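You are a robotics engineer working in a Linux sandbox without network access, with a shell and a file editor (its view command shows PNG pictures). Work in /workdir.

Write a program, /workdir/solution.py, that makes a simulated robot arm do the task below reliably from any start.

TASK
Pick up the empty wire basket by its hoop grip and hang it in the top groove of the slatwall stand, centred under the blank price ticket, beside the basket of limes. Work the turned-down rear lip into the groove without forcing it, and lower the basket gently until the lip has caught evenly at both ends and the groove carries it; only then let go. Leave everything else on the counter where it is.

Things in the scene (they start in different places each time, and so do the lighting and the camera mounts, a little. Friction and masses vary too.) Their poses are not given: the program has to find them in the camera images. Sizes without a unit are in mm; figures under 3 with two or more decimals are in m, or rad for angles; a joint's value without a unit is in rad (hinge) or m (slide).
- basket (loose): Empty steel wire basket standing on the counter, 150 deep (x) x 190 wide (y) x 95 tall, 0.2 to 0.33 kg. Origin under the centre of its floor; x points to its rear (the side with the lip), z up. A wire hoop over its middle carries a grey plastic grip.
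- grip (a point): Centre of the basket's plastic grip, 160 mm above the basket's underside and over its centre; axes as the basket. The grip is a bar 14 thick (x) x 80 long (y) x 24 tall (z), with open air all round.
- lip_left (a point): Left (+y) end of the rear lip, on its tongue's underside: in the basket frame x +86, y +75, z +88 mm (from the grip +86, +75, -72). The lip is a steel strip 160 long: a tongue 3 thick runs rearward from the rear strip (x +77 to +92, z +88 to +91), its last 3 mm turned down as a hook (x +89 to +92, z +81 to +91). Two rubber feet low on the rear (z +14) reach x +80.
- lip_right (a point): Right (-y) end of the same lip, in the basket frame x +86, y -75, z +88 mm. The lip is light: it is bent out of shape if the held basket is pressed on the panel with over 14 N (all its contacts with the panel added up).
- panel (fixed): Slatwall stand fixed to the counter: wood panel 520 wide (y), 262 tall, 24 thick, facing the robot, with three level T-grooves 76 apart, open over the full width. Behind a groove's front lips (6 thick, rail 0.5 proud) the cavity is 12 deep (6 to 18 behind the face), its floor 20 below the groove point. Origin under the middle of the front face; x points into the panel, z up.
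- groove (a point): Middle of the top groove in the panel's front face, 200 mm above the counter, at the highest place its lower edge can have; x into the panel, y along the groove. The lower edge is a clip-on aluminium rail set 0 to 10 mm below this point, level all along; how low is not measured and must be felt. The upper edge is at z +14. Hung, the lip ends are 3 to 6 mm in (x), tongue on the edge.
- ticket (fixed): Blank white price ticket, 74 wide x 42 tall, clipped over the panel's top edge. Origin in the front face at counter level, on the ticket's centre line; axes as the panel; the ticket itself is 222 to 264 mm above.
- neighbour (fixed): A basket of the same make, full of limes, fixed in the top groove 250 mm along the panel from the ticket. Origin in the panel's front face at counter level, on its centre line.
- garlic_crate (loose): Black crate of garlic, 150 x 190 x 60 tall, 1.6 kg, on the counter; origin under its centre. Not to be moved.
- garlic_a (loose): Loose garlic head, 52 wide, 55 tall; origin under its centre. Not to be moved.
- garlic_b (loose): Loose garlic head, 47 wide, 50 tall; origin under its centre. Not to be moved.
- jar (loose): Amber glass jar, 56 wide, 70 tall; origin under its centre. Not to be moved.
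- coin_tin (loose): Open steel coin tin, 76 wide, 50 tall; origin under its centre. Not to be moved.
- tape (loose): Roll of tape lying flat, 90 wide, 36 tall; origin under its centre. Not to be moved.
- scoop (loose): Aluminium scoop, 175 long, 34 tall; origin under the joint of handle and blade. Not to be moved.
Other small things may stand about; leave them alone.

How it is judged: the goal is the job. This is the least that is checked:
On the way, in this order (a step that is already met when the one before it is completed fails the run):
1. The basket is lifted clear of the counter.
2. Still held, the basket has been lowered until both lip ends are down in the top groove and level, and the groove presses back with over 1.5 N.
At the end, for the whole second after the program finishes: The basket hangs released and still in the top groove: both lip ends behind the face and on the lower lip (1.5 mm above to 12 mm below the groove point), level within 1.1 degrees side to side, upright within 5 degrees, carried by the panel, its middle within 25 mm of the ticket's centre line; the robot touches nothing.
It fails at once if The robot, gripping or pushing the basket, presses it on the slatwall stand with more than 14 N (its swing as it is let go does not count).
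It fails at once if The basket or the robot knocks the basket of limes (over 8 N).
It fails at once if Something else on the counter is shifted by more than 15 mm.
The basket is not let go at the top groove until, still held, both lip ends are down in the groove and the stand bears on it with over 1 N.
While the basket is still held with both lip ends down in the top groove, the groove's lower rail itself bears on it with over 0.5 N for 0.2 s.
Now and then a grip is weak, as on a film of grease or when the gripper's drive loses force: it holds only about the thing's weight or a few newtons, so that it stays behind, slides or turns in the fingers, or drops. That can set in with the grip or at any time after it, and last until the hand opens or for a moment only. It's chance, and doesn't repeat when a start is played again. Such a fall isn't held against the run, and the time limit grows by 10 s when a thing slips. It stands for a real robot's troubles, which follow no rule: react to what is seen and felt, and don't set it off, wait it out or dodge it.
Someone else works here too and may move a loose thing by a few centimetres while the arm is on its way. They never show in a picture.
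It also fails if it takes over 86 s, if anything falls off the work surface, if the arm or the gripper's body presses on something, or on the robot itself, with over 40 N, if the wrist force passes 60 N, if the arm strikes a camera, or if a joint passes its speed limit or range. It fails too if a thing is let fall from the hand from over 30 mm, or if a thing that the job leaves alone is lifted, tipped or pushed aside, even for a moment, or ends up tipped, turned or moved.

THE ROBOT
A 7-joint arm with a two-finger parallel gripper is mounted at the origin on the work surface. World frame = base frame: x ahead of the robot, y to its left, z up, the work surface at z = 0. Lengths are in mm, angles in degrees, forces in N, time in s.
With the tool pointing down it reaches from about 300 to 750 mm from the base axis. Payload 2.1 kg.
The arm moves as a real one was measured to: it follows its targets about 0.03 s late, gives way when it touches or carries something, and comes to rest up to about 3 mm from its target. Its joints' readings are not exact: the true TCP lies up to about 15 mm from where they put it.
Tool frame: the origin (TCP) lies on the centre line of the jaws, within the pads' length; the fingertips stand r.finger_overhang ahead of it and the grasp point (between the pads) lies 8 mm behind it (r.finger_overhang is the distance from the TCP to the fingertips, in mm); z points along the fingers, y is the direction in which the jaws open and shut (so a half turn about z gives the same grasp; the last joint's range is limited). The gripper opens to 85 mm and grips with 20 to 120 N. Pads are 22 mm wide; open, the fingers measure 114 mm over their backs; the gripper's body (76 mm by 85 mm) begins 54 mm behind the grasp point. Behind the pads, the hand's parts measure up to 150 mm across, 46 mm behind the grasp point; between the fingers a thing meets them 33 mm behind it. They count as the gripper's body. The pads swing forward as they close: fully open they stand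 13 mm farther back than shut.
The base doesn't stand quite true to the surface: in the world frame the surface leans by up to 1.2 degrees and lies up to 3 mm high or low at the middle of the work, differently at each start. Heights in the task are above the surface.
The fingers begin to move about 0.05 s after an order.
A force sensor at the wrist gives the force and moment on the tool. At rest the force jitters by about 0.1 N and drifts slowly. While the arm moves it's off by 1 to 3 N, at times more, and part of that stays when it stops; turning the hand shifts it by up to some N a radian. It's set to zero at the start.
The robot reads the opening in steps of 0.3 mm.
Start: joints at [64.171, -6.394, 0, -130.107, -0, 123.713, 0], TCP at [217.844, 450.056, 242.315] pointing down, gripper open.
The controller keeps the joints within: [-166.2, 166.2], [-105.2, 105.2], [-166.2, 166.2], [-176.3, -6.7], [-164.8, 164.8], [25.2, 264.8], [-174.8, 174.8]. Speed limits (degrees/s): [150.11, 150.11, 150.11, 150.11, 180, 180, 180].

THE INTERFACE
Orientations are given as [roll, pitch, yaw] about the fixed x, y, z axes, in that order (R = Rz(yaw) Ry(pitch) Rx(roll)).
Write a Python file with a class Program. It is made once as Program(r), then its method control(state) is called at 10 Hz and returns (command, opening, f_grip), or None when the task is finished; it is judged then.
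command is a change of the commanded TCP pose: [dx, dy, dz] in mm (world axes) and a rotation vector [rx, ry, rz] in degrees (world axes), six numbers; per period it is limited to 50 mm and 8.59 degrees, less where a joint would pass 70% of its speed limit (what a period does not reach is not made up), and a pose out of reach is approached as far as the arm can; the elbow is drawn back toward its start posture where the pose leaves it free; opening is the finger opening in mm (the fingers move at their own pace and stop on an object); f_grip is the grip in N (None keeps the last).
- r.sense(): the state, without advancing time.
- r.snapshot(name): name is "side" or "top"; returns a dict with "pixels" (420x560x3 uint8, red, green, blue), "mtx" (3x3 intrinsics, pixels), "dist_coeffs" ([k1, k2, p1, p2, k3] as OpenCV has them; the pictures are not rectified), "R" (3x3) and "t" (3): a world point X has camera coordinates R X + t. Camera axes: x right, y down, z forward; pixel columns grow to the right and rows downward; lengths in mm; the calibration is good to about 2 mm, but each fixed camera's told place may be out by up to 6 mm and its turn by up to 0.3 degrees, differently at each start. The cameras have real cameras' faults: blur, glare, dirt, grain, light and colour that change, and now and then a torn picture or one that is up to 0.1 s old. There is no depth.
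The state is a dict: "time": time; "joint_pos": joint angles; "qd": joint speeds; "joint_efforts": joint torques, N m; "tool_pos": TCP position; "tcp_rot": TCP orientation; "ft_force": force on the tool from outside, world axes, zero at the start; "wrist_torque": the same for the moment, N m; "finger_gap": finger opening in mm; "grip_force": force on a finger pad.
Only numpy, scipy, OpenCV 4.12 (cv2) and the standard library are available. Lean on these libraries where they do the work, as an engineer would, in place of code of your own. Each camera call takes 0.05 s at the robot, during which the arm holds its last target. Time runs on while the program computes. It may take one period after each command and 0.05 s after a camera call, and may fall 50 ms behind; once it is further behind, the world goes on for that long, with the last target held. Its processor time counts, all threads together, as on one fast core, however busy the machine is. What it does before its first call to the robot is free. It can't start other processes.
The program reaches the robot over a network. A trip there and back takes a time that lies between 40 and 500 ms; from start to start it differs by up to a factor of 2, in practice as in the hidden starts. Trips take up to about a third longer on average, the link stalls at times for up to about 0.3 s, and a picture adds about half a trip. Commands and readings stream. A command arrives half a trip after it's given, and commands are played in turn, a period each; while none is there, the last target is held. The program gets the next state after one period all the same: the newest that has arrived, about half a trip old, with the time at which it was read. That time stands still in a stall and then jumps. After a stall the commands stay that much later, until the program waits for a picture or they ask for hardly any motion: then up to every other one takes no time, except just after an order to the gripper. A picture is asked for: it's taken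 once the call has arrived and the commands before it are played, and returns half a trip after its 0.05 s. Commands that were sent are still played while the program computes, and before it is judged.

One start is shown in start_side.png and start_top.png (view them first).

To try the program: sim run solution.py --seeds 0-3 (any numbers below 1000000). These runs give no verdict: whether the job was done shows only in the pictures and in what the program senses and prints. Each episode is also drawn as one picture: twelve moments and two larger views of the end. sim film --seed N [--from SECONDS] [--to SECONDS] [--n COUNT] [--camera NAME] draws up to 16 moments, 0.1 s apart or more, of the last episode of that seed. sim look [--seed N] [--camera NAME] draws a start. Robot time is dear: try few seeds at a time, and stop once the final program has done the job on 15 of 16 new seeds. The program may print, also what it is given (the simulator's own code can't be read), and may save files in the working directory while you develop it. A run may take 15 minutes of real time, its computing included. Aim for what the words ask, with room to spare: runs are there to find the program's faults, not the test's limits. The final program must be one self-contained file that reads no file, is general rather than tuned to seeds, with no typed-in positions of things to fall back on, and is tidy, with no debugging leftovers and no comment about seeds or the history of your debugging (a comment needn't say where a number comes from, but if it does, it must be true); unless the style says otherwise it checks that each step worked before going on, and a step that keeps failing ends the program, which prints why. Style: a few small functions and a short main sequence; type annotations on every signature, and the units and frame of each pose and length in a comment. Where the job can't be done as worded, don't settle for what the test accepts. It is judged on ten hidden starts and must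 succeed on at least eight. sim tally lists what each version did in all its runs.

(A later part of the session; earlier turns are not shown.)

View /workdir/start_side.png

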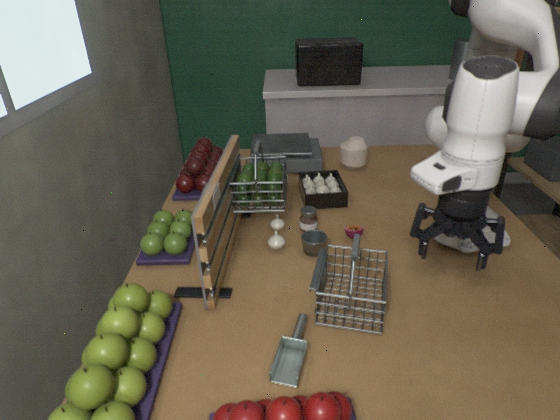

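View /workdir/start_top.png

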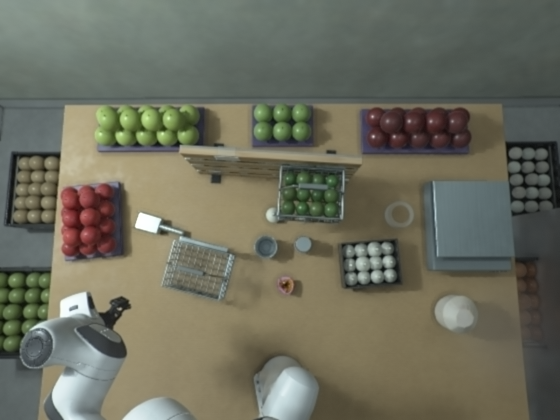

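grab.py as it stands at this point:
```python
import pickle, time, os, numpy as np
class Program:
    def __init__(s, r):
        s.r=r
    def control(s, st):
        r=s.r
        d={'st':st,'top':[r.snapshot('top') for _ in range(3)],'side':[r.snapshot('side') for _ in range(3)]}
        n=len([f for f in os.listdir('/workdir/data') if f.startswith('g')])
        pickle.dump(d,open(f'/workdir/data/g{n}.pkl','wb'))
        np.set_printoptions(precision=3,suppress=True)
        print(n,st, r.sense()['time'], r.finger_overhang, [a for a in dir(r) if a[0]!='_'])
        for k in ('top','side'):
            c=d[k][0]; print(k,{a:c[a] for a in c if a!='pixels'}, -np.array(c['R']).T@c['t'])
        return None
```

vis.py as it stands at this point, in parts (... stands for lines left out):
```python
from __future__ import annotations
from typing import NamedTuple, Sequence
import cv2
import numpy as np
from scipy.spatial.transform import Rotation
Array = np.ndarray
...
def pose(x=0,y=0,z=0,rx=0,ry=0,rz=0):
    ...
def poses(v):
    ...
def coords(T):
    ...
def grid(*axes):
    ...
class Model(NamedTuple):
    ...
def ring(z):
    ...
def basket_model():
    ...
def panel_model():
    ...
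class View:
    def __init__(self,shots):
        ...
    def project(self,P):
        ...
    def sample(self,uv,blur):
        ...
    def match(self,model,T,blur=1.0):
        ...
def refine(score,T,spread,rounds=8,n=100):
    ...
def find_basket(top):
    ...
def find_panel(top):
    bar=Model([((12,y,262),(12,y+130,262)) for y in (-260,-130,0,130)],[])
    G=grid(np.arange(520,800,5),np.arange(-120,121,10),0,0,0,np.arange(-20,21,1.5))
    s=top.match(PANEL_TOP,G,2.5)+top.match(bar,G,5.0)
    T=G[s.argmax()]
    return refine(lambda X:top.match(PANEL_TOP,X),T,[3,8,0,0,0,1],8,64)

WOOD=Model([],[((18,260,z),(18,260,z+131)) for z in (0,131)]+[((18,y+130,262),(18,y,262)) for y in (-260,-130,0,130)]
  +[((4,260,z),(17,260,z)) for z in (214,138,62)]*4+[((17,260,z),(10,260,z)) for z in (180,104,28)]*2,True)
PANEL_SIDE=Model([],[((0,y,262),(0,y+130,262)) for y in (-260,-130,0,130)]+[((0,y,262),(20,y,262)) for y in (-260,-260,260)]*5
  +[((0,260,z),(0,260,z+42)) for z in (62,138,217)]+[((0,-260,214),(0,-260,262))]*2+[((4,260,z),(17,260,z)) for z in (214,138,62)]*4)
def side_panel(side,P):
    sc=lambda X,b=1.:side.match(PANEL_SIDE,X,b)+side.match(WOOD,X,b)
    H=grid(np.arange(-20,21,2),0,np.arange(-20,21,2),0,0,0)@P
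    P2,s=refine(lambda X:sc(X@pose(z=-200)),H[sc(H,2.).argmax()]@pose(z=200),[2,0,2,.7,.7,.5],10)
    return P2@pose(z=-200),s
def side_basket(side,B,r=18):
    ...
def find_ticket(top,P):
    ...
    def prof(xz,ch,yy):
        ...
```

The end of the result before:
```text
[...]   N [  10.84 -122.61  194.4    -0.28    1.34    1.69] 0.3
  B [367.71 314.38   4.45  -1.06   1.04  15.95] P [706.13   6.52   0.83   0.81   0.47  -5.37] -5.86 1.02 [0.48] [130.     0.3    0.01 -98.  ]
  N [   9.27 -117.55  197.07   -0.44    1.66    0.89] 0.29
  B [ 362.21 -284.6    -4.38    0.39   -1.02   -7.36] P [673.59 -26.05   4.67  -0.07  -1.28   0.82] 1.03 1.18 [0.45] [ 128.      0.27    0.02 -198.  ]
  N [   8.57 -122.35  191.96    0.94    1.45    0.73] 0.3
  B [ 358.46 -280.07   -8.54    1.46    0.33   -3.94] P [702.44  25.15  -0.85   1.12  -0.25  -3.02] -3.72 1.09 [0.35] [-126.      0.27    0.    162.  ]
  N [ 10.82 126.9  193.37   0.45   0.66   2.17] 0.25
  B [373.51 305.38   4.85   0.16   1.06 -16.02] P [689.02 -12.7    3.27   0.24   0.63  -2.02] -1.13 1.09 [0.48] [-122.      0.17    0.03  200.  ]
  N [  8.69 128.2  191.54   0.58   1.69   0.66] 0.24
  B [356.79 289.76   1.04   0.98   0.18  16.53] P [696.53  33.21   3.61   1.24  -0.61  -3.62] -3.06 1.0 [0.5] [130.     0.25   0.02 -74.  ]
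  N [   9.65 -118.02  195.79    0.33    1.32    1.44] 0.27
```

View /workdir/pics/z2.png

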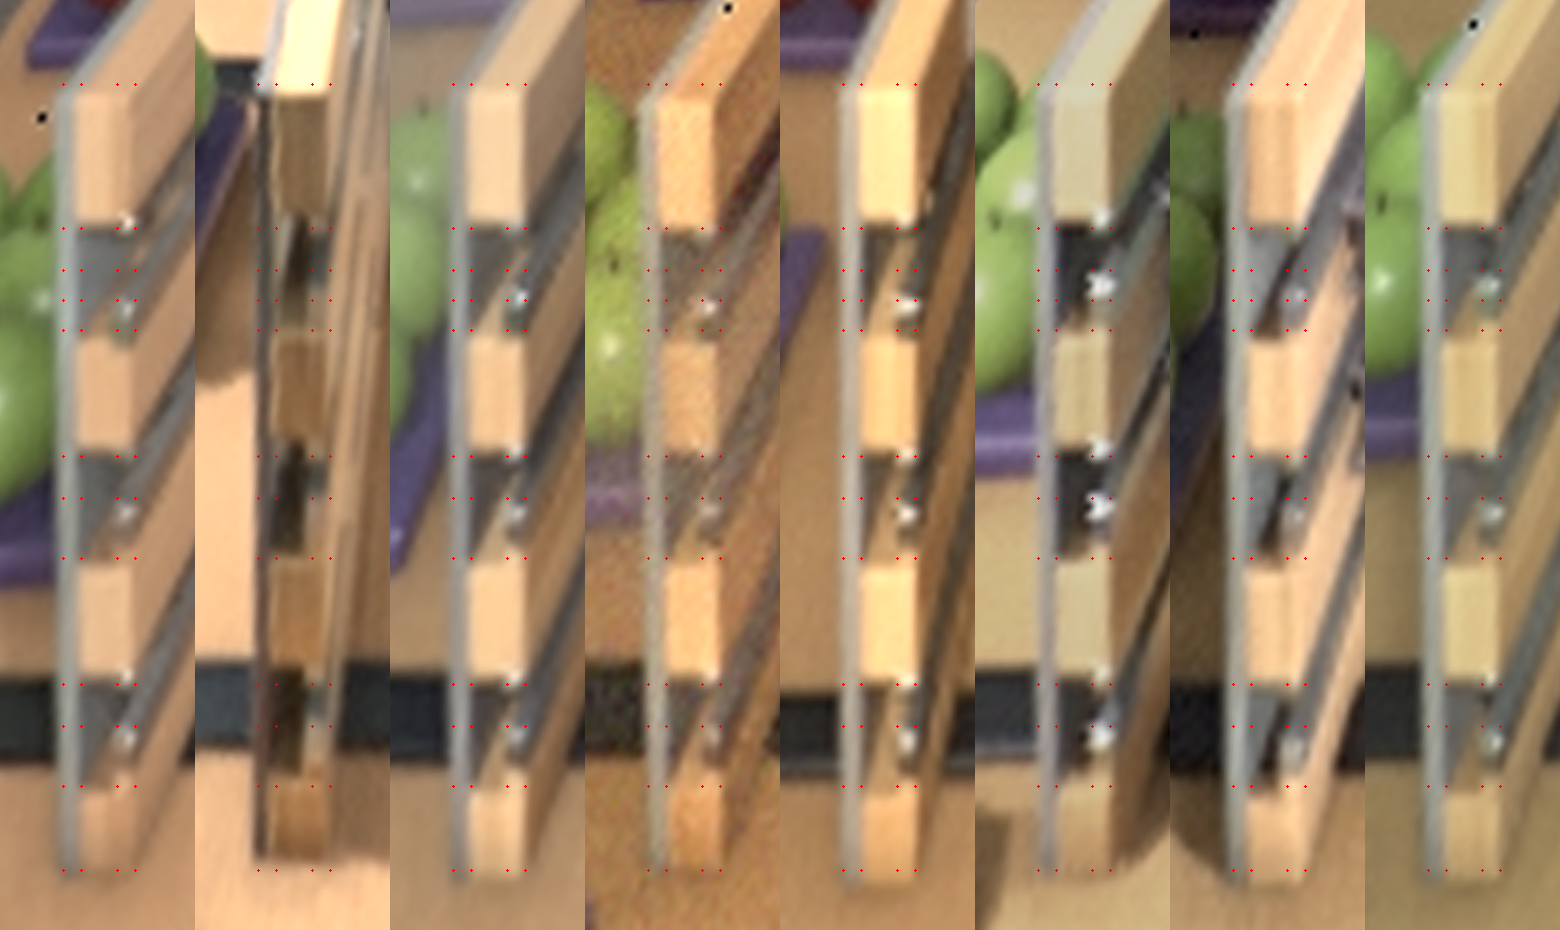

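```bash
cd /workdir; sed -i 's/for z in (214,138,62)\]\*4/for z in (218,142,66)]*4/g' vis.py
cat > exp_body.py <<'E'

import pickle,os
inv=np.linalg.inv
TOOL=np.array([[0,1,0,0],[1,0,0,0],[0,0,-1,152],[0,0,0,1.]])
def tcp(st):
    T=np.eye(4);T[:3,:3]=Rotation.from_euler('xyz',st['tcp_rot'],degrees=True).as_matrix();T[:3,3]=st['tool_pos'];return T
class Program:
    def __init__(s,r):
        s.r=r;s.g=s.main();s.op=85;s.log=[];s.pics={};s.tag='';s.cmd=None
        np.set_printoptions(precision=2,suppress=True,linewidth=160)
    def control(s,st):
        s.st=st
        if s.cmd is None:s.cmd=tcp(st)
        s.log.append((s.tag,s.cmd.copy(),st))
        T=next(s.g,None)
        if T is None:
            n=len([f for f in os.listdir('/workdir/data') if f.startswith('e')])
            pickle.dump((s.log,s.pics,s.G),open(f'/workdir/data/e{n}.pkl','wb'));return None
        d=np.r_[T[:3,3]-s.cmd[:3,3],Rotation.from_matrix(T[:3,:3]@s.cmd[:3,:3].T).as_rotvec(degrees=True)]
        s.cmd=T
        return d,s.op,80
    def move(s,T,v=200):
        A=s.cmd;d=coords(inv(A)@T);n=int(max(np.linalg.norm(d[:3])/v,np.linalg.norm(d[3:])/30)*15)+3
        for u in np.arange(1,n+1)/n: yield A@pose(*(d*u*u*(3-2*u)))
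    def wait(s,n):
        for _ in range(n): yield s.cmd
    def look(s,tag,n=1):
        d={k:[s.r.snapshot(k) for _ in range(n)] for k in('top','side')};d['st']=s.r.sense();s.pics[tag]=d
        return View(d['top']),View(d['side'])
    def F(s): return s.G[:3,:3].T@(s.st['ft_force']-s.f0)
    def step(s,*d): return s.G@pose(*d)@inv(s.G)@s.cmd
    def main(s):
        top,side=s.look('start',3)
        B=find_basket(top)[0][0];P,_=find_panel(top);P2,_=side_panel(side,P);tk=find_ticket(top,P)[0]
        s.G=G=P2@pose(0,tk,200)
        s.tag='go';yield from s.move(B@pose(z=50)@TOOL);yield from s.wait(4)
        top,side=s.look('hover');r=find_basket(top)[0];print(coords(B),coords(r[0]),r[1])
        if r[1]>.12 and np.linalg.norm(r[0][:2,3]-B[:2,3])<70:B=r[0]
        yield from s.move(B@pose(z=50)@TOOL)
        yield from s.move(B@TOOL,80);yield from s.wait(3);s.look('down')
        s.tag='close'
        for s.op in range(80,-1,-5): yield s.cmd
        yield from s.wait(6);s.look('closed')
        s.tag='lift';yield from s.move(pose(z=125)@s.cmd,120);yield from s.wait(6)
        s.tag='carry';W=P@pose(-92-25,tk,200-81+10);yield from s.move(W@TOOL);yield from s.wait(5)
        top,side=s.look('front',2)
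        H,sc=side_basket(side,tcp(s.st)@inv(TOOL));rel=coords(inv(G)@H@pose(92,0,81));print('hook',rel,sc)
        s.tag='near';yield from s.move(s.step(-7-rel[0],0,10-rel[2]),40);yield from s.wait(8)
        s.f0=s.st['ft_force']
        s.tag='touch'
        for _ in range(60):
            if s.F()[0]<-3.5:break
            yield s.step(.3)
        s.tag='hold';yield from s.wait(6)
        top,side=s.look('touch');H,sc=side_basket(side,tcp(s.st)@inv(TOOL));print('touch',coords(inv(G)@H@pose(92,0,81)),sc)
        x0=(inv(G)@tcp(s.st))[0,3]
        s.tag='slide'
        for _ in range(130):
            f=-s.F()[0];x=(inv(G)@tcp(s.st))[0,3]-x0
            if x>7 and f>3.5:break
            yield s.step(np.clip((3-f)*.12,-.3,.3),0,-.3 if f>1.5 and x<4 else 0)
        s.tag='hold';yield from s.wait(5)
        top,side=s.look('in');H,sc=side_basket(side,tcp(s.st)@inv(TOOL));print('in',coords(inv(G)@H@pose(92,0,81)),sc)
        s.tag='back'
        for _ in range(6): yield s.step(-.3)
        s.tag='lower'
        for _ in range(100):
            if s.F()[2]>4.5:break
            yield s.step(0,0,-.3)
        s.tag='hold';yield from s.wait(8);s.look('seated')
        s.tag='open'
        for s.op in range(10,60,4): yield s.cmd
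        yield from s.wait(3)
        yield from s.move(pose(z=80)@s.cmd,80)
        top,side=s.look('end');H,sc=side_basket(side,G@pose(-81,0,-93));print('end',coords(inv(G)@H@pose(92,0,81)),sc)
E
cat vis.py exp_body.py > exp.py; sim run exp.py --seeds 0
cat > show.py <<'E'
from exp import *
import sys
np.set_printoptions(precision=2,suppress=True,linewidth=200,floatmode='fixed',sign=' ')
log,pics,G=pickle.load(open(f'data/e{sys.argv[1]}.pkl','rb'))
for i,(tag,c,st) in enumerate(log):
    if i%(4 if tag in('go','carry') else 2):continue
    k=lambda T:coords(inv(G)@T@inv(TOOL)@pose(92,0,81))
    print(tag,'%.2f'%st['time'],k(c)[:3],k(tcp(st)),G[:3,:3].T@st['ft_force'],(G[:3,:3].T@st['wrist_torque']*1000).astype(int),'%.1f %.0f'%(st['finger_gap'],st['grip_force']))
E
python3 show.py 0
```

```text
seed 0: ran (58.82 s, 2.29 s of it while the program computed)
  peaks (forces smoothed over 0.04 s; joint_speed as a share of its limit): {'wrist_N': 3.49, 'joint_speed': 0.22}
  printed:
    [346.45 304.     0.     0.     0.    12.25] [346.88 304.17  -0.     0.     0.    11.98] 0.16522599756717682
    hook [-7.27  3.48 19.98 -2.11 -0.54 -1.48] 0.10265018790960312
    touch [12.48  3.4  -9.88 -0.35  0.89  0.06] 0.11165662854909897
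    in [43.37  4.72 15.71 -3.09  0.39 -1.13] 0.10232648253440857
    end [13.1   0.87 -9.91  0.56  0.64  0.86] 0.12374760210514069
seed 0 drawn, picture: /workdir/pics/film_9_0.png
1 run
 0.00 [-439.18  254.49  -38.00] [-439.18  254.49  -38.00   -0.89   -0.76  -19.32] [ 0.00  0.00  0.00] [-2 -1 -3] 85.4 0
go 2.98 [-424.92  248.21  -41.20] [-434.91  253.46  -39.18   -1.02   -0.70  -18.27] [-0.51  0.28 -0.04] [38 40 -8] 85.1 0
go 3.38 [-391.30  233.17  -49.07] [-409.14  242.24  -44.85   -1.06   -0.68  -12.21] [-0.92  0.08 -0.28] [10 22 -2] 85.1 0
go 3.77 [-351.73  214.64  -58.95] [-371.22  224.99  -53.96   -1.07   -0.60   -2.87] [-0.77 -0.19  0.23] [-11  36  14] 85.1 0
go 4.18 [-317.45  197.27  -68.20] [-331.45  205.62  -64.33   -1.07   -0.50    7.69] [-1.00 -0.74 -0.11] [-37  32   2] 85.1 0
go 4.58 [-296.86  185.93  -74.11] [-303.94  190.55  -71.52   -0.99   -0.43   15.61] [-1.23 -0.35 -0.21] [-52  15   3] 85.1 0
go 4.98 [-293.93  184.25  -74.97] [-293.15  183.95  -74.18   -0.97   -0.46   18.64] [-1.39 -0.36 -0.28] [-63  16   0] 85.1 0
go 6.28 [-293.53  184.10  -74.96] [-293.18  184.03  -73.87   -1.08   -0.57   18.67] [-1.61 -0.29 -0.03] [-49  36  -6] 85.1 0
go 6.67 [-293.30  183.93  -82.77] [-292.72  183.67  -74.82   -1.08   -0.56   18.41] [-1.66 -0.07  0.46] [-29  42  -4] 85.1 0
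go 7.08 [-293.05  183.54 -106.15] [-292.61  183.22  -93.67   -1.14   -0.52   18.40] [-1.58 -0.13  0.47] [-43  43  -6] 85.1 0
go 7.48 [-292.86  183.25 -123.97] [-292.28  182.91 -117.46   -1.14   -0.52   18.40] [-1.39 -0.07 -0.13] [-52  29   7] 85.1 0
go 7.88 [-292.85  183.23 -124.95] [-291.99  183.05 -124.28   -1.10   -0.57   18.40] [-1.28  0.07  0.05] [-33  20  -5] 85.1 0
close 8.72 [-292.85  183.23 -124.95] [-291.98  183.07 -124.25   -1.10   -0.57   18.40] [-1.31 -0.13  0.05] [-52  19  11] 85.1 0
close 8.91 [-292.85  183.23 -124.95] [-291.97  183.08 -124.23   -1.10   -0.57   18.40] [-1.37 -0.21  0.07] [-48  21   2] 75.0 0
close 9.10 [-292.85  183.23 -124.95] [-291.96  183.08 -124.22   -1.10   -0.57   18.40] [-1.49 -0.19  0.02] [-57  37   1] 65.0 0
close 9.32 [-292.85  183.23 -124.95] [-291.96  183.09 -124.19   -1.10   -0.57   18.40] [-1.46 -0.22  0.13] [-48  30  -3] 54.9 0
close 9.53 [-292.85  183.23 -124.95] [-291.96  183.09 -124.18   -1.09   -0.57   18.40] [-1.42 -0.27  0.05] [-51  29  -2] 45.1 0
close 9.72 [-292.85  183.23 -124.95] [-291.95  183.10 -124.17   -1.09   -0.57   18.40] [-1.52 -0.39 -0.00] [-48  27   0] 35.0 0
close 9.91 [-292.85  183.23 -124.95] [-291.95  183.10 -124.16   -1.09   -0.58   18.40] [-1.54 -0.49  0.05] [-54  35   6] 25.2 0
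close 10.12 [-292.85  183.23 -124.95] [-292.39  183.37 -124.27   -1.08   -0.55   18.42] [-1.70 -0.02  0.09] [-48  52  -8] 15.1 0
close 10.32 [-292.85  183.23 -124.95] [-291.81  183.97 -123.66   -1.00   -0.64   18.46] [-2.43 -0.65  1.46] [-112   56   -4] 13.2 78
close 10.51 [-292.85  183.23 -124.95] [-291.79  183.95 -123.65   -1.01   -0.65   18.46] [-2.48 -0.49  1.24] [-84 114 -16] 13.2 78
close 10.72 [-292.85  183.23 -124.95] [-291.79  183.93 -123.64   -1.02   -0.65   18.46] [-2.50 -0.57  1.10] [-60 101   1] 13.2 78
lift 11.58 [-292.86  183.25 -123.84] [-291.66  183.96 -123.60   -1.02   -0.68   18.46] [-1.52  0.48 -0.66] [ 219 -197   67] 13.7 31
lift 11.78 [-292.95  183.39 -115.69] [-291.55  184.03 -123.48   -1.02   -0.69   18.46] [-1.33  0.15 -1.54] [ 118 -223   52] 13.7 31
lift 11.98 [-293.10  183.62 -101.38] [-291.62  183.48 -117.39   -1.04   -0.64   18.40] [-1.37 -0.65 -3.33] [-82  42  -4] 13.7 31
lift 12.19 [-293.30  183.92  -82.95] [-291.90  184.24 -100.34   -0.96   -0.68   18.43] [-1.54 -0.54 -2.34] [-48  20  -8] 13.4 27
lift 12.39 [-293.52  184.26  -62.46] [-292.07  184.56  -82.56   -0.96   -0.65   18.42] [-2.22 -0.16 -3.11] [-84  91  -9] 12.3 30
lift 12.59 [-293.74  184.60  -41.98] [-291.80  185.54  -59.33   -0.85   -0.75   18.42] [-1.71  0.14  0.04] [-49  26   0] 0.0 0
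lift 12.78 [-293.93  184.90  -23.55] [-292.10  185.84  -40.76   -0.87   -0.72   18.43] [-1.78 -0.12 -0.05] [-54  15  -5] 0.0 0
lift 12.98 [-294.09  185.13   -9.23] [-292.30  186.03  -22.08   -0.88   -0.72   18.43] [-1.43 -0.54  0.22] [-46  30   7] 0.0 0
lift 13.19 [-294.17  185.27   -1.09] [-292.49  186.16   -7.90   -0.92   -0.69   18.43] [-1.44 -0.09  0.31] [-51  32  -3] 0.0 0
lift 13.38 [-294.18  185.28    0.02] [-292.59  186.11   -0.69   -0.96   -0.67   18.42] [-1.54 -0.17  0.07] [-54  36  -2] 0.0 0
lift 13.59 [-294.18  185.28    0.02] [-292.63  185.98    0.14   -0.99   -0.66   18.42] [-1.81 -0.05 -0.15] [-42  48  -5] 0.0 0
lift 13.78 [-294.18  185.28    0.02] [-292.58  185.92    0.16   -1.01   -0.67   18.41] [-1.79 -0.08 -0.14] [-52  42  -3] 0.0 0
carry 13.99 [-292.96  184.49    0.07] [-292.58  185.91    0.16   -1.01   -0.67   18.40] [-1.83 -0.14  0.01] [-55  47   1] 0.0 0
carry 14.37 [-266.90  167.60    0.99] [-284.06  178.86    1.05   -0.91   -0.70   17.62] [-2.22 -0.02  0.10] [-27  74   6] 0.0 0
carry 14.79 [-216.41  134.65    2.79] [-240.65  151.02    2.30   -0.74   -0.70   14.63] [-1.70 -0.13  0.36] [-38  48   7] 0.0 0
carry 15.19 [-154.10   93.59    5.02] [-181.71  112.06    4.26   -0.76   -0.79   10.64] [-0.91  0.43  0.54] [-29  38   3] 0.0 0
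carry 15.59 [-92.27  52.46   7.25] [-117.70   68.91    6.60   -0.97   -0.96    6.35] [-0.87 -0.41  0.09] [-32  27   1] 0.0 0
carry 15.99 [-42.90  19.33   9.04] [-61.48  31.32   8.50  -0.99  -0.97   2.53] [-1.31 -0.11  0.35] [-41  19   0] 0.0 0
carry 16.38 [-17.65   2.30   9.96] [-24.52   6.52   9.81  -1.01  -0.94   0.04] [-0.90 -0.39 -0.19] [-44 -10   0] 0.0 0
carry 16.79 [-16.47   1.51  10.00] [-15.57   1.81  10.21  -0.91  -0.84  -0.46] [-0.95  0.14 -0.30] [-22  16  -9] 0.0 0
near 18.48 [-16.40   1.51   7.41] [-15.67   2.52   9.85  -0.73  -0.76  -0.40] [-0.79 -0.13  0.01] [-53  12   7] 0.0 0
near 18.68 [-16.27   1.51   2.60] [-16.30   2.32   8.05  -0.78  -0.61  -0.40] [-0.81  0.20  0.15] [-34  16   7] 0.0 0
near 18.87 [-16.20   1.51   0.02] [-16.15   2.31   3.07  -0.79  -0.58  -0.40] [-0.80  0.14 -0.04] [-44   6   6] 0.0 0
near 19.08 [-16.20   1.51   0.02] [-16.00   2.31   0.21  -0.79  -0.60  -0.40] [-0.69 -0.07  0.04] [-49  -2  -4] 0.0 0
near 19.27 [-16.20   1.51   0.02] [-15.98   2.32   0.12  -0.79  -0.60  -0.40] [-0.71  0.05  0.19] [-43  12   1] 0.0 0
near 19.48 [-16.20   1.51   0.02] [-15.96   2.32   0.04  -0.79  -0.60  -0.40] [-0.76  0.06 -0.01] [-46  16   3] 0.0 0
near 19.68 [-16.20   1.51   0.02] [-15.93   2.33  -0.03  -0.79  -0.60  -0.40] [-0.71  0.16  0.14] [-46   4  -4] 0.0 0
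touch 19.87 [-15.60   1.51   0.02] [-15.92   2.33  -0.08  -0.79  -0.60  -0.40] [-0.70 -0.01  0.15] [-37   4   9] 0.0 0
touch 20.08 [-15.00   1.51   0.02] [-15.71   2.19  -0.05  -0.78  -0.61  -0.40] [-0.78  0.28  0.08] [-31   7  -7] 0.0 0
touch 20.28 [-14.40   1.51   0.02] [-15.28   2.18   0.33  -0.76  -0.65  -0.40] [-0.89 -0.02  0.19] [-45  14  -2] 0.0 0
touch 20.47 [-13.80   1.51   0.02] [-14.60   2.20   0.16  -0.76  -0.66  -0.40] [-0.67 -0.04  0.03] [-48  -1  -3] 0.0 0
touch 20.68 [-13.20   1.51   0.02] [-13.80   2.26   0.26  -0.75  -0.70  -0.40] [-0.51  0.05 -0.06] [-35   9   2] 0.0 0
touch 20.88 [-12.60   1.51   0.02] [-13.09   2.29   0.21  -0.75  -0.72  -0.40] [-0.87  0.05  0.14] [-37  14   9] 0.0 0
touch 21.07 [-12.00   1.51   0.02] [-12.39   2.33   0.24  -0.74  -0.74  -0.40] [-0.79  0.13  0.05] [-36  19  -3] 0.0 0
touch 21.28 [-11.40   1.51   0.02] [-11.64   2.37   0.23  -0.73  -0.77  -0.40] [-0.99  0.43  0.23] [-48  20   3] 0.0 0
touch 21.48 [-10.80   1.51   0.02] [-10.91   2.40   0.24  -0.73  -0.79  -0.40] [-1.03  0.36  0.09] [-33  20   8] 0.0 0
touch 21.68 [-10.20   1.51   0.02] [-10.29   2.41   0.23  -0.73  -0.80  -0.40] [-0.85  0.38 -0.21] [-48  18   1] 0.0 0
touch 21.88 [-9.60  1.51  0.02] [-9.69  2.41  0.24 -0.73 -0.80 -0.40] [-0.87  0.29  0.22] [-33  24  -4] 0.0 0
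touch 22.08 [-9.00  1.51  0.02] [-9.09  2.41  0.24 -0.73 -0.80 -0.40] [-0.92  0.27  0.18] [-31  21 -13] 0.0 0
touch 22.15 [-8.40  1.51  0.02] [-8.89  2.41  0.24 -0.73 -0.80 -0.40] [-1.00  0.32 -0.01] [-32  28   4] 0.0 0
touch 22.48 [-7.80  1.51  0.02] [-8.12  2.40  0.21 -0.73 -0.79 -0.40] [-0.97  0.27  0.07] [-38  27  -2] 0.0 0
touch 22.68 [-7.20  1.51  0.02] [-7.58  2.41  0.27 -0.73 -0.80 -0.40] [-0.95 -0.00 -0.08] [-37  19  -6] 0.0 0
touch 22.87 [-6.60  1.51  0.02] [-6.97  2.40  0.21 -0.73 -0.80 -0.40] [-0.72  0.55  0.03] [-36   8  -1] 0.0 0
touch 23.07 [-6.00  1.51  0.02] [-6.37  2.40  0.26 -0.73 -0.80 -0.40] [-0.87 -0.09  0.27] [-49  17 -16] 0.0 0
touch 23.28 [-5.40  1.51  0.02] [-5.73  2.40  0.23 -0.73 -0.80 -0.40] [-1.12  0.08  0.07] [-48  27   0] 0.0 0
touch 23.48 [-4.80  1.51  0.02] [-5.16  2.39  0.24 -0.73 -0.80 -0.40] [-1.00  0.16  0.12] [-45  19  -2] 0.0 0
touch 23.68 [-4.20  1.51  0.02] [-4.54  2.39  0.24 -0.73 -0.80 -0.41] [-1.24  0.01  0.21] [-51  27   2] 0.0 0
touch 23.88 [-3.60  1.51  0.02] [-3.94  2.38  0.24 -0.73 -0.80 -0.41] [-0.97  0.03 -0.08] [-39  26   4] 0.0 0
touch 24.06 [-3.00  1.51  0.02] [-3.41  2.38  0.24 -0.73 -0.80 -0.41] [-0.94  0.07 -0.34] [-48  17   0] 0.0 0
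touch 24.06 [-2.40  1.51  0.02] [-3.41  2.38  0.24 -0.73 -0.80 -0.41] [-0.94  0.07 -0.34] [-48  17   0] 0.0 0
touch 24.48 [-1.80  1.51  0.02] [-2.33  2.37  0.23 -0.74 -0.80 -0.42] [-0.97 -0.09  0.10] [-55  21   4] 0.0 0
touch 24.68 [-1.20  1.51  0.02] [-1.71  2.35  0.25 -0.74 -0.80 -0.43] [-1.00  0.26  0.28] [-39  21   2] 0.0 0
touch 24.88 [-0.60  1.51  0.02] [-1.11  2.36  0.23 -0.74 -0.80 -0.44] [-1.23  0.26  0.12] [-39  31   7] 0.0 0
touch 25.08 [ 0.00  1.51  0.02] [-0.49  2.33  0.25 -0.74 -0.80 -0.44] [-1.11  0.22 -0.17] [-35  32   2] 0.0 0
touch 25.28 [ 0.60  1.51  0.02] [ 0.11  2.33  0.24 -0.74 -0.80 -0.45] [-1.04 -0.01  0.11] [-40  22  -7] 0.0 0
touch 25.48 [ 1.20  1.51  0.02] [ 0.71  2.32  0.25 -0.75 -0.80 -0.46] [-0.96  0.20  0.11] [-40  27  -6] 0.0 0
touch 25.66 [ 1.80  1.51  0.02] [ 1.24  2.31  0.24 -0.75 -0.80 -0.46] [-0.98  0.22  0.09] [-40  18   4] 0.0 0
hold 25.87 [ 1.80  1.51  0.02] [ 1.86  2.30  0.25 -0.75 -0.80 -0.47] [-1.06  0.14  0.27] [-39  30  -4] 0.0 0
hold 26.07 [ 1.80  1.51  0.02] [ 2.36  2.30  0.22 -0.75 -0.80 -0.48] [-0.86  0.14  0.42] [-30  24  -2] 0.0 0
hold 26.27 [ 1.80  1.51  0.02] [ 2.33  2.35  0.21 -0.75 -0.79 -0.47] [-1.03  0.03  0.38] [-38  20   0] 0.0 0
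slide 27.22 [ 2.40  1.51  0.02] [ 2.34  2.34  0.21 -0.75 -0.79 -0.46] [-1.03  0.01  0.28] [-46  28  -3] 0.0 0
slide 27.42 [ 3.00  1.51  0.02] [ 2.80  2.29  0.30 -0.75 -0.81 -0.47] [-0.90  0.07  0.32] [-42  12   2] 0.0 0
slide 27.61 [ 3.60  1.51  0.02] [ 3.43  2.29  0.20 -0.75 -0.80 -0.48] [-1.03  0.19  0.24] [-30  32   4] 0.0 0
slide 27.81 [ 4.20  1.51  0.02] [ 4.00  2.27  0.27 -0.75 -0.80 -0.49] [-1.04  0.10  0.22] [-40  29   0] 0.0 0
slide 28.02 [ 4.80  1.51  0.02] [ 4.64  2.26  0.24 -0.76 -0.80 -0.50] [-1.17  0.21  0.08] [-35  33  -3] 0.0 0
slide 28.21 [ 5.40  1.51  0.02] [ 5.21  2.24  0.26 -0.76 -0.81 -0.51] [-1.15  0.30  0.02] [-37  35   5] 0.0 0
slide 28.42 [ 6.00  1.51  0.02] [ 5.84  2.23  0.25 -0.76 -0.81 -0.52] [-1.13  0.20  0.22] [-30  24   0] 0.0 0
slide 28.42 [ 6.60  1.51  0.02] [ 5.84  2.23  0.25 -0.76 -0.81 -0.52] [-1.13  0.20  0.22] [-30  24   0] 0.0 0
slide 28.80 [ 7.20  1.51  0.02] [ 6.55  2.24  0.23 -0.77 -0.80 -0.54] [-0.75  0.31  0.06] [-23  21  -6] 0.0 0
slide 29.02 [ 7.80  1.51  0.02] [ 7.18  2.18  0.28 -0.77 -0.81 -0.55] [-0.77  0.26  0.27] [-39  20   0] 0.0 0
slide 29.22 [ 8.40  1.51  0.02] [ 7.79  2.20  0.24 -0.77 -0.81 -0.56] [-0.86 -0.04 -0.10] [-44  24   6] 0.0 0
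slide 29.41 [ 9.00  1.51  0.02] [ 8.35  2.18  0.27 -0.77 -0.81 -0.56] [-0.94 -0.05  0.13] [-42  16  -1] 0.0 0
slide 29.62 [ 9.60  1.51  0.02] [ 8.99  2.19  0.25 -0.77 -0.81 -0.56] [-1.15  0.22 -0.21] [-44  23  -6] 0.0 0
slide 29.82 [ 10.20   1.51   0.02] [ 9.58  2.18  0.26 -0.77 -0.81 -0.56] [-1.04  0.49 -0.03] [-30  22  -3] 0.0 0
slide 30.01 [ 10.80   1.51   0.02] [10.16  2.18  0.25 -0.77 -0.81 -0.56] [-0.89  0.28 -0.00] [-36  21   4] 0.0 0
slide 30.15 [ 11.40   1.51   0.02] [10.59  2.18  0.26 -0.77 -0.81 -0.56] [-0.97  0.14  0.23] [-43  13   1] 0.0 0
slide 30.41 [ 12.00   1.51   0.02] [11.36  2.18  0.25 -0.77 -0.81 -0.56] [-0.67  0.16 -0.01] [-44  13   0] 0.0 0
slide 30.62 [ 12.60   1.51   0.02] [11.99  2.18  0.26 -0.77 -0.81 -0.56] [-0.80  0.12  0.19] [-33  16   7] 0.0 0
slide 30.82 [ 13.20   1.51   0.02] [12.59  2.18  0.26 -0.77 -0.81 -0.56] [-0.85  0.14  0.33] [-37  16 -10] 0.0 0
slide 31.02 [ 13.80   1.51   0.02] [13.19  2.18  0.26 -0.77 -0.81 -0.56] [-0.90  0.09  0.26] [-45  16  -3] 0.0 0
slide 31.20 [ 14.40   1.51   0.02] [13.74  2.18  0.26 -0.77 -0.81 -0.56] [-0.79  0.16  0.21] [-36  17  -4] 0.0 0
slide 31.42 [ 15.00   1.51   0.02] [14.39  2.18  0.26 -0.78 -0.81 -0.56] [-0.71  0.09  0.07] [-40  13   0] 0.0 0
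slide 31.61 [ 15.60   1.51   0.02] [14.97  2.17  0.25 -0.78 -0.81 -0.56] [-0.92  0.18  0.21] [-29  26  -1] 0.0 0
slide 31.82 [ 16.20   1.51   0.02] [15.59  2.18  0.25 -0.78 -0.81 -0.56] [-0.81  0.18  0.31] [-39  26  -4] 0.0 0
slide 32.02 [ 16.80   1.51   0.02] [16.19  2.17  0.25 -0.78 -0.81 -0.56] [-0.80  0.24  0.31] [-41   7   6] 0.0 0
slide 32.22 [ 17.40   1.51   0.02] [16.79  2.17  0.25 -0.78 -0.81 -0.56] [-0.86  0.15  0.18] [-28  19   3] 0.0 0
slide 32.42 [ 18.00   1.51   0.02] [17.39  2.17  0.25 -0.78 -0.81 -0.56] [-0.95  0.32  0.17] [-33  14  -3] 0.0 0
slide 32.62 [ 18.60   1.51   0.02] [18.00  2.17  0.25 -0.78 -0.81 -0.56] [-0.92 -0.10  0.17] [-43  16   0] 0.0 0
slide 32.80 [ 19.20   1.51   0.02] [18.55  2.17  0.25 -0.78 -0.81 -0.56] [-1.01  0.02  0.26] [-38  31   5] 0.0 0
slide 33.01 [ 19.80   1.51   0.02] [19.17  2.17  0.25 -0.78 -0.81 -0.56] [-1.26  0.06  0.36] [-47  40   8] 0.0 0
slide 33.22 [ 20.40   1.51   0.02] [19.80  2.17  0.25 -0.78 -0.81 -0.56] [-0.86  0.24  0.41] [-29  25  -4] 0.0 0
slide 33.42 [ 21.00   1.51   0.02] [20.40  2.17  0.25 -0.78 -0.81 -0.56] [-0.86  0.17  0.28] [-39  18   4] 0.0 0
slide 33.62 [ 21.60   1.51   0.02] [20.99  2.17  0.25 -0.78 -0.81 -0.56] [-0.86  0.28 -0.06] [-35  20  -5] 0.0 0
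slide 33.82 [ 22.20   1.51   0.02] [21.60  2.17  0.25 -0.78 -0.81 -0.56] [-0.74  0.24  0.21] [-42  11  -6] 0.0 0
slide 34.02 [ 22.80   1.51   0.02] [22.20  2.17  0.25 -0.78 -0.81 -0.56] [-1.11  0.06  0.28] [-37  25  -3] 0.0 0
slide 34.21 [ 23.40   1.51   0.02] [22.77  2.17  0.25 -0.78 -0.81 -0.56] [-0.99  0.11  0.12] [-43  15   0] 0.0 0
slide 34.42 [ 24.00   1.51   0.02] [23.40  2.17  0.25 -0.78 -0.81 -0.56] [-0.85 -0.08  0.19] [-56  11   0] 0.0 0
slide 34.61 [ 24.60   1.51   0.02] [23.97  2.17  0.25 -0.78 -0.81 -0.56] [-0.92  0.05  0.26] [-42  10  -3] 0.0 0
slide 34.81 [ 25.20   1.51   0.02] [24.57  2.16  0.25 -0.78 -0.81 -0.56] [-0.75  0.20  0.36] [-31  17  -2] 0.0 0
slide 35.02 [ 25.80   1.51   0.02] [25.20  2.16  0.25 -0.78 -0.81 -0.56] [-0.80  0.18 -0.05] [-39  10   0] 0.0 0
slide 35.21 [ 26.40   1.51   0.02] [25.78  2.16  0.25 -0.78 -0.81 -0.56] [-0.92  0.20  0.04] [-40   9   7] 0.0 0
slide 35.42 [ 27.00   1.51   0.02] [26.40  2.16  0.25 -0.78 -0.81 -0.56] [-0.97 -0.09  0.01] [-49  25   1] 0.0 0
slide 35.62 [ 27.60   1.51   0.02] [27.00  2.16  0.25 -0.78 -0.81 -0.56] [-0.98 -0.08  0.05] [-55  24   6] 0.0 0
slide 35.81 [ 28.20   1.51   0.02] [27.58  2.16  0.25 -0.78 -0.81 -0.56] [-1.02  0.07  0.09] [-42  33   4] 0.0 0
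slide 36.02 [ 28.80   1.51   0.02] [28.20  2.16  0.25 -0.78 -0.81 -0.56] [-1.09 -0.11  0.39] [-47  29   4] 0.0 0
slide 36.21 [ 29.40   1.51   0.02] [28.78  2.16  0.25 -0.78 -0.81 -0.56] [-0.85 -0.07  0.29] [-46  22  10] 0.0 0
slide 36.42 [ 30.00   1.51   0.02] [29.41  2.16  0.25 -0.78 -0.81 -0.56] [-1.11  0.23  0.06] [-34  14   8] 0.0 0
slide 36.61 [ 30.60   1.51   0.02] [29.98  2.16  0.25 -0.78 -0.81 -0.56] [-1.03  0.24  0.03] [-44  29   5] 0.0 0
slide 36.82 [ 31.20   1.51   0.02] [30.61  2.16  0.25 -0.78 -0.81 -0.56] [-0.96  0.07  0.17] [-46  18  -6] 0.0 0
slide 37.02 [ 31.80   1.51   0.02] [31.21  2.16  0.25 -0.78 -0.81 -0.56] [-0.82  0.25  0.12] [-37  17  -6] 0.0 0
slide 37.22 [ 32.40   1.51   0.02] [31.81  2.15  0.25 -0.78 -0.81 -0.56] [-0.81 -0.08  0.30] [-48  12   0] 0.0 0
slide 37.42 [ 33.00   1.51   0.02] [32.41  2.15  0.25 -0.78 -0.81 -0.56] [-0.78 -0.02  0.24] [-50  19   4] 0.0 0
slide 37.62 [ 33.60   1.51   0.02] [33.01  2.15  0.25 -0.78 -0.81 -0.56] [-0.74 -0.16  0.06] [-50  20   2] 0.0 0
slide 37.81 [ 34.20   1.51   0.02] [33.59  2.16  0.24 -0.78 -0.81 -0.56] [-1.04 -0.04  0.31] [-47  24   4] 0.0 0
slide 38.01 [ 34.80   1.51   0.02] [34.19  2.15  0.24 -0.78 -0.81 -0.56] [-0.97  0.14  0.15] [-40  27   6] 0.0 0
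slide 38.19 [ 35.40   1.51   0.02] [34.74  2.15  0.24 -0.79 -0.81 -0.56] [-0.82 -0.17  0.18] [-46   7   3] 0.0 0
slide 38.41 [ 36.00   1.51   0.02] [35.39  2.15  0.25 -0.79 -0.81 -0.56] [-0.62 -0.15  0.22] [-47  13   2] 0.0 0
slide 38.62 [ 36.60   1.51   0.02] [36.02  2.15  0.24 -0.79 -0.81 -0.56] [-0.91  0.03  0.08] [-46  15   3] 0.0 0
slide 38.81 [ 37.20   1.51   0.02] [36.59  2.15  0.25 -0.79 -0.81 -0.56] [-0.81  0.11 -0.01] [-40  12  -3] 0.0 0
slide 39.01 [ 37.80   1.51   0.02] [37.19  2.15  0.24 -0.79 -0.81 -0.56] [-0.76  0.25  0.11] [-38  13 -10] 0.0 0
slide 39.21 [ 38.40   1.51   0.02] [37.79  2.15  0.24 -0.79 -0.81 -0.56] [-1.07  0.45  0.07] [-26  29   2] 0.0 0
slide 39.40 [ 39.00   1.51   0.02] [38.37  2.15  0.24 -0.79 -0.81 -0.56] [-0.94  0.29  0.20] [-29  30   7] 0.0 0
slide 39.62 [ 39.60   1.51   0.02] [39.02  2.15  0.24 -0.79 -0.81 -0.56] [-0.75  0.46  0.43] [-29  21  12] 0.0 0
slide 39.82 [ 40.20   1.51   0.02] [39.62  2.15  0.24 -0.79 -0.81 -0.56] [-0.99  0.32  0.32] [-35  13  -1] 0.0 0
slide 40.02 [ 40.80   1.51   0.02] [40.22  2.14  0.24 -0.79 -0.81 -0.56] [-0.85  0.33  0.10] [-31  14  -5] 0.0 0
hold 40.21 [ 40.80   1.51   0.02] [40.80  2.14  0.24 -0.79 -0.81 -0.56] [-0.88  0.26  0.06] [-40  24   5] 0.0 0
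hold 40.42 [ 40.80   1.51   0.02] [41.38  2.14  0.23 -0.79 -0.81 -0.56] [-0.93  0.32  0.20] [-34  15   0] 0.0 0
back 41.36 [ 40.50   1.51   0.02] [41.38  2.18  0.21 -0.79 -0.80 -0.56] [-1.07  0.45  0.14] [-31  25  11] 0.0 0
back 41.57 [ 39.90   1.51   0.02] [41.32  2.25  0.18 -0.79 -0.79 -0.55] [-0.95  0.43  0.23] [-30  22  -3] 0.0 0
back 41.77 [ 39.30   1.51   0.02] [41.19  2.41  0.13 -0.79 -0.78 -0.54] [-1.13  0.53  0.18] [-28  26   3] 0.0 0
lower 41.97 [39.00  1.51 -0.28] [41.03  2.53  0.00 -0.79 -0.76 -0.53] [-0.88  0.26  0.14] [-35  11   2] 0.0 0
lower 42.16 [39.00  1.51 -0.88] [40.65  2.51 -0.54 -0.80 -0.71 -0.52] [-0.78  0.19 -0.07] [-37  18  -3] 0.0 0
lower 42.36 [39.00  1.51 -1.48] [40.29  2.39 -1.07 -0.82 -0.65 -0.52] [-0.81 -0.08  0.00] [-45  12  -3] 0.0 0
lower 42.57 [39.00  1.51 -2.08] [39.91  2.27 -1.64 -0.83 -0.60 -0.52] [-0.98 -0.05  0.22] [-40  18   0] 0.0 0
lower 42.77 [39.00  1.51 -2.68] [39.81  2.25 -2.15 -0.84 -0.59 -0.52] [-0.63  0.15  0.20] [-32  11   1] 0.0 0
lower 42.97 [39.00  1.51 -3.28] [39.74  2.23 -2.70 -0.84 -0.60 -0.52] [-0.82  0.26  0.20] [-40   4   4] 0.0 0
lower 43.17 [39.00  1.51 -3.88] [39.67  2.21 -3.23 -0.84 -0.60 -0.52] [-0.69  0.19  0.27] [-42   2   1] 0.0 0
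lower 43.37 [39.00  1.51 -4.48] [39.60  2.19 -3.77 -0.83 -0.60 -0.52] [-0.85  0.40  0.13] [-33   2  -5] 0.0 0
lower 43.57 [39.00  1.51 -5.08] [39.53  2.17 -4.30 -0.83 -0.60 -0.52] [-0.93  0.24  0.16] [-32   9   2] 0.0 0
lower 43.77 [39.00  1.51 -5.68] [39.46  2.15 -4.84 -0.83 -0.60 -0.52] [-1.10  0.20  0.35] [-35  24   6] 0.0 0
lower 43.88 [39.00  1.51 -6.28] [39.42  2.14 -5.12 -0.83 -0.60 -0.52] [-0.84  0.13  0.20] [-27  14   8] 0.0 0
lower 44.17 [39.00  1.51 -6.88] [39.35  2.12 -5.76 -0.83 -0.61 -0.51] [-0.73  0.08  0.18] [-40  12   1] 0.0 0
lower 44.37 [39.00  1.51 -7.48] [39.26  2.10 -6.31 -0.83 -0.61 -0.51] [-1.08  0.05 -0.03] [-36   7  -3] 0.0 0
lower 44.57 [39.00  1.51 -8.08] [39.20  2.08 -6.83 -0.83 -0.61 -0.51] [-0.98  0.15  0.09] [-45  22   3] 0.0 0
lower 44.76 [39.00  1.51 -8.68] [39.13  2.06 -7.34 -0.83 -0.61 -0.51] [-1.09  0.07  0.05] [-36  17   5] 0.0 0
lower 44.96 [39.00  1.51 -9.28] [39.14  2.07 -7.96 -0.83 -0.61 -0.51] [-0.77  0.08  0.02] [-41  14   1] 0.0 0
lower 45.17 [39.00  1.51 -9.88] [39.14  2.07 -8.58 -0.83 -0.61 -0.51] [-0.87 -0.19  0.02] [-53  17  -2] 0.0 0
lower 45.35 [ 39.00   1.51 -10.48] [39.14  2.07 -9.13 -0.83 -0.61 -0.51] [-0.92 -0.04  0.10] [-36  25  -5] 0.0 0
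lower 45.55 [ 39.00   1.51 -11.08] [39.14  2.07 -9.73 -0.83 -0.61 -0.51] [-0.96 -0.11  0.13] [-55  18   1] 0.0 0
lower 45.77 [ 39.00   1.51 -11.68] [ 39.14   2.06 -10.38  -0.83  -0.61  -0.51] [-1.08  0.19  0.25] [-34  23  -3] 0.0 0
lower 45.95 [ 39.00   1.51 -12.28] [ 39.14   2.06 -10.93  -0.83  -0.61  -0.51] [-0.91  0.17  0.10] [-38  15   3] 0.0 0
lower 46.17 [ 39.00   1.51 -12.88] [ 39.14   2.07 -11.58  -0.83  -0.61  -0.51] [-0.96  0.13  0.33] [-44  16  -2] 0.0 0
lower 46.37 [ 39.00   1.51 -13.48] [ 39.14   2.06 -12.18  -0.83  -0.61  -0.51] [-0.97  0.17  0.17] [-37  16   0] 0.0 0
lower 46.57 [ 39.00   1.51 -14.08] [ 39.14   2.06 -12.78  -0.83  -0.61  -0.51] [-0.95  0.11  0.30] [-44  17  -1] 0.0 0
lower 46.75 [ 39.00   1.51 -14.68] [ 39.14   2.06 -13.33  -0.83  -0.61  -0.51] [-0.88  0.07  0.19] [-49  12   0] 0.0 0
lower 46.97 [ 39.00   1.51 -15.28] [ 39.14   2.06 -13.97  -0.83  -0.61  -0.50] [-0.87  0.24  0.18] [-53  13   0] 0.0 0
lower 47.17 [ 39.00   1.51 -15.88] [ 39.14   2.06 -14.57  -0.83  -0.61  -0.50] [-0.89  0.29  0.36] [-27  19   3] 0.0 0
lower 47.37 [ 39.00   1.51 -16.48] [ 39.14   2.06 -15.17  -0.83  -0.61  -0.50] [-0.88  0.16  0.40] [-43  17   6] 0.0 0
lower 47.57 [ 39.00   1.51 -17.08] [ 39.14   2.06 -15.77  -0.83  -0.61  -0.50] [-0.88  0.28  0.17] [-40  11  -2] 0.0 0
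lower 47.76 [ 39.00   1.51 -17.68] [ 39.14   2.06 -16.35  -0.83  -0.61  -0.50] [-0.99  0.11  0.26] [-40  28  -5] 0.0 0
lower 47.97 [ 39.00   1.51 -18.28] [ 39.14   2.05 -16.97  -0.83  -0.61  -0.50] [-0.64  0.22  0.26] [-38  11  -4] 0.0 0
lower 48.15 [ 39.00   1.51 -18.88] [ 39.14   2.05 -17.52  -0.83  -0.61  -0.50] [-0.93 -0.04  0.23] [-47  13   1] 0.0 0
lower 48.37 [ 39.00   1.51 -19.48] [ 39.14   2.05 -18.17  -0.83  -0.61  -0.50] [-0.91  0.07  0.24] [-48  18  -1] 0.0 0
lower 48.56 [ 39.00   1.51 -20.08] [ 39.15   2.05 -18.74  -0.83  -0.61  -0.50] [-0.89  0.02  0.31] [-45   4   2] 0.0 0
lower 48.77 [ 39.00   1.51 -20.68] [ 39.15   2.05 -19.37  -0.83  -0.61  -0.50] [-0.73  0.23  0.22] [-36   6   0] 0.0 0
lower 48.97 [ 39.00   1.51 -21.28] [ 39.14   2.05 -19.97  -0.83  -0.61  -0.50] [-0.71  0.29  0.26] [-31  -1  -1] 0.0 0
lower 49.14 [ 39.00   1.51 -21.88] [ 39.15   2.05 -20.49  -0.83  -0.61  -0.50] [-1.15  0.36  0.43] [-32  21   2] 0.0 0
lower 49.36 [ 39.00   1.51 -22.48] [ 39.15   2.05 -21.14  -0.83  -0.61  -0.50] [-0.84  0.32  0.48] [-31  12  -2] 0.0 0
lower 49.57 [ 39.00   1.51 -23.08] [ 39.15   2.04 -21.77  -0.83  -0.61  -0.50] [-0.87  0.14  0.28] [-32  16   0] 0.0 0
lower 49.77 [ 39.00   1.51 -23.68] [ 39.15   2.04 -22.37  -0.83  -0.61  -0.50] [-0.89  0.01  0.36] [-39  24   0] 0.0 0
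lower 49.96 [ 39.00   1.51 -24.28] [ 39.15   2.04 -22.94  -0.83  -0.61  -0.50] [-0.77  0.06  0.24] [-42  15  -3] 0.0 0
lower 50.17 [ 39.00   1.51 -24.88] [ 39.15   2.04 -23.57  -0.83  -0.61  -0.50] [-0.70  0.24  0.12] [-43   6  -3] 0.0 0
lower 50.37 [ 39.00   1.51 -25.48] [ 39.15   2.04 -24.16  -0.83  -0.61  -0.49] [-0.63  0.19  0.35] [-30   8   0] 0.0 0
lower 50.57 [ 39.00   1.51 -26.08] [ 39.15   2.04 -24.76  -0.83  -0.61  -0.49] [-0.72  0.26  0.11] [-36   9   0] 0.0 0
lower 50.73 [ 39.00   1.51 -26.68] [ 39.15   2.03 -25.27  -0.83  -0.61  -0.49] [-0.84  0.17  0.30] [-39  17   0] 0.0 0
lower 50.96 [ 39.00   1.51 -27.28] [ 39.15   2.04 -25.94  -0.83  -0.61  -0.49] [-0.91  0.10  0.24] [-37   7  -3] 0.0 0
lower 51.15 [ 39.00   1.51 -27.88] [ 39.15   2.03 -26.51  -0.83  -0.61  -0.49] [-0.99 -0.08  0.11] [-33  15   1] 0.0 0
lower 51.37 [ 39.00   1.51 -28.48] [ 39.15   2.03 -27.16  -0.83  -0.61  -0.49] [-0.72  0.17  0.09] [-41  16   5] 0.0 0
lower 51.57 [ 39.00   1.51 -29.08] [ 39.15   2.03 -27.76  -0.83  -0.61  -0.49] [-0.81  0.39  0.17] [-36  13  -5] 0.0 0
lower 51.76 [ 39.00   1.51 -29.68] [ 39.15   2.03 -28.34  -0.83  -0.61  -0.49] [-0.81  0.10  0.18] [-42   7   0] 0.0 0
hold 51.97 [ 39.00   1.51 -29.98] [ 39.15   2.02 -28.96  -0.83  -0.61  -0.49] [-0.89  0.04 -0.02] [-47  21  -5] 0.0 0
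hold 52.16 [ 39.00   1.51 -29.98] [ 39.16   2.03 -29.46  -0.82  -0.61  -0.49] [-0.93 -0.10 -0.16] [-52  13   0] 0.0 0
hold 52.37 [ 39.00   1.51 -29.98] [ 39.19   2.03 -29.47  -0.82  -0.61  -0.49] [-0.91 -0.11 -0.27] [-37   4   3] 0.0 0
hold 52.56 [ 39.00   1.51 -29.98] [ 39.19   2.03 -29.46  -0.82  -0.61  -0.49] [-0.85 -0.15 -0.11] [-55  16   5] 0.0 0
open 53.46 [ 39.00   1.51 -29.98] [ 39.19   2.04 -29.46  -0.82  -0.61  -0.49] [-0.78 -0.11 -0.07] [-59  17  -2] 0.0 0
open 53.65 [ 39.00   1.51 -29.98] [ 39.19   2.04 -29.47  -0.82  -0.61  -0.49] [-0.84 -0.15 -0.14] [-57   7  -7] 9.8 0
open 53.84 [ 39.00   1.51 -29.98] [ 39.19   2.04 -29.46  -0.82  -0.62  -0.49] [-0.82 -0.16 -0.14] [-48  13   2] 17.9 0
open 54.05 [ 39.00   1.51 -29.98] [ 39.19   2.03 -29.46  -0.82  -0.62  -0.49] [-0.84 -0.19 -0.13] [-52  15  -4] 26.0 0
open 54.26 [ 39.00   1.51 -29.98] [ 39.19   2.04 -29.46  -0.82  -0.62  -0.49] [-0.80 -0.27 -0.03] [-37  10   4] 33.9 0
open 54.46 [ 39.00   1.51 -29.98] [ 39.19   2.04 -29.46  -0.82  -0.62  -0.49] [-0.84 -0.01 -0.20] [-37   8  -1] 42.0 0
open 54.66 [ 39.00   1.51 -29.98] [ 39.20   2.04 -29.46  -0.82  -0.62  -0.49] [-0.89  0.04 -0.05] [-46   3   7] 50.1 0
open 54.85 [ 39.00   1.51 -29.98] [ 39.20   2.04 -29.46  -0.82  -0.62  -0.49] [-0.86 -0.12 -0.04] [-47  11   3] 58.0 0
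open 55.06 [ 38.99   1.52 -29.27] [ 39.20   2.04 -29.46  -0.82  -0.62  -0.49] [-1.00  0.04 -0.01] [-43   9  -5] 58.0 0
open 55.26 [ 38.93   1.61 -24.06] [ 39.29   2.07 -29.34  -0.82  -0.63  -0.49] [-1.17  0.03 -0.19] [-30  22  -3] 58.0 0
open 55.46 [ 38.83   1.76 -14.90] [ 40.71   2.61 -24.22  -0.76  -0.83  -0.48] [-0.68  0.16 -0.03] [-44   1  -1] 58.0 0
open 55.65 [38.71  1.95 -3.10] [ 40.33   2.72 -14.28  -0.75  -0.84  -0.48] [-1.07 -0.28  0.10] [-48  15   2] 58.0 0
open 55.85 [ 38.57   2.16  10.01] [40.29  2.98 -2.65 -0.75 -0.84 -0.48] [-1.32  0.44  0.07] [-46  11   4] 58.0 0
open 56.04 [ 38.43   2.38  23.12] [40.08  3.21 10.27 -0.74 -0.84 -0.47] [-0.57  0.06  0.17] [-46  16  -2] 58.0 0
open 56.26 [ 38.30   2.57  34.91] [39.93  3.49 24.34 -0.74 -0.84 -0.47] [-0.54  0.02 -0.16] [-43  13  -4] 58.0 0
open 56.46 [ 38.21   2.72  44.08] [39.77  3.70 35.97 -0.75 -0.82 -0.46] [-1.05 -0.16  0.23] [-47  20   6] 58.0 0
open 56.65 [ 38.15   2.81  49.29] [39.66  3.86 44.39 -0.75 -0.80 -0.46] [-0.91  0.63  0.20] [-39  32  -3] 58.0 0
```

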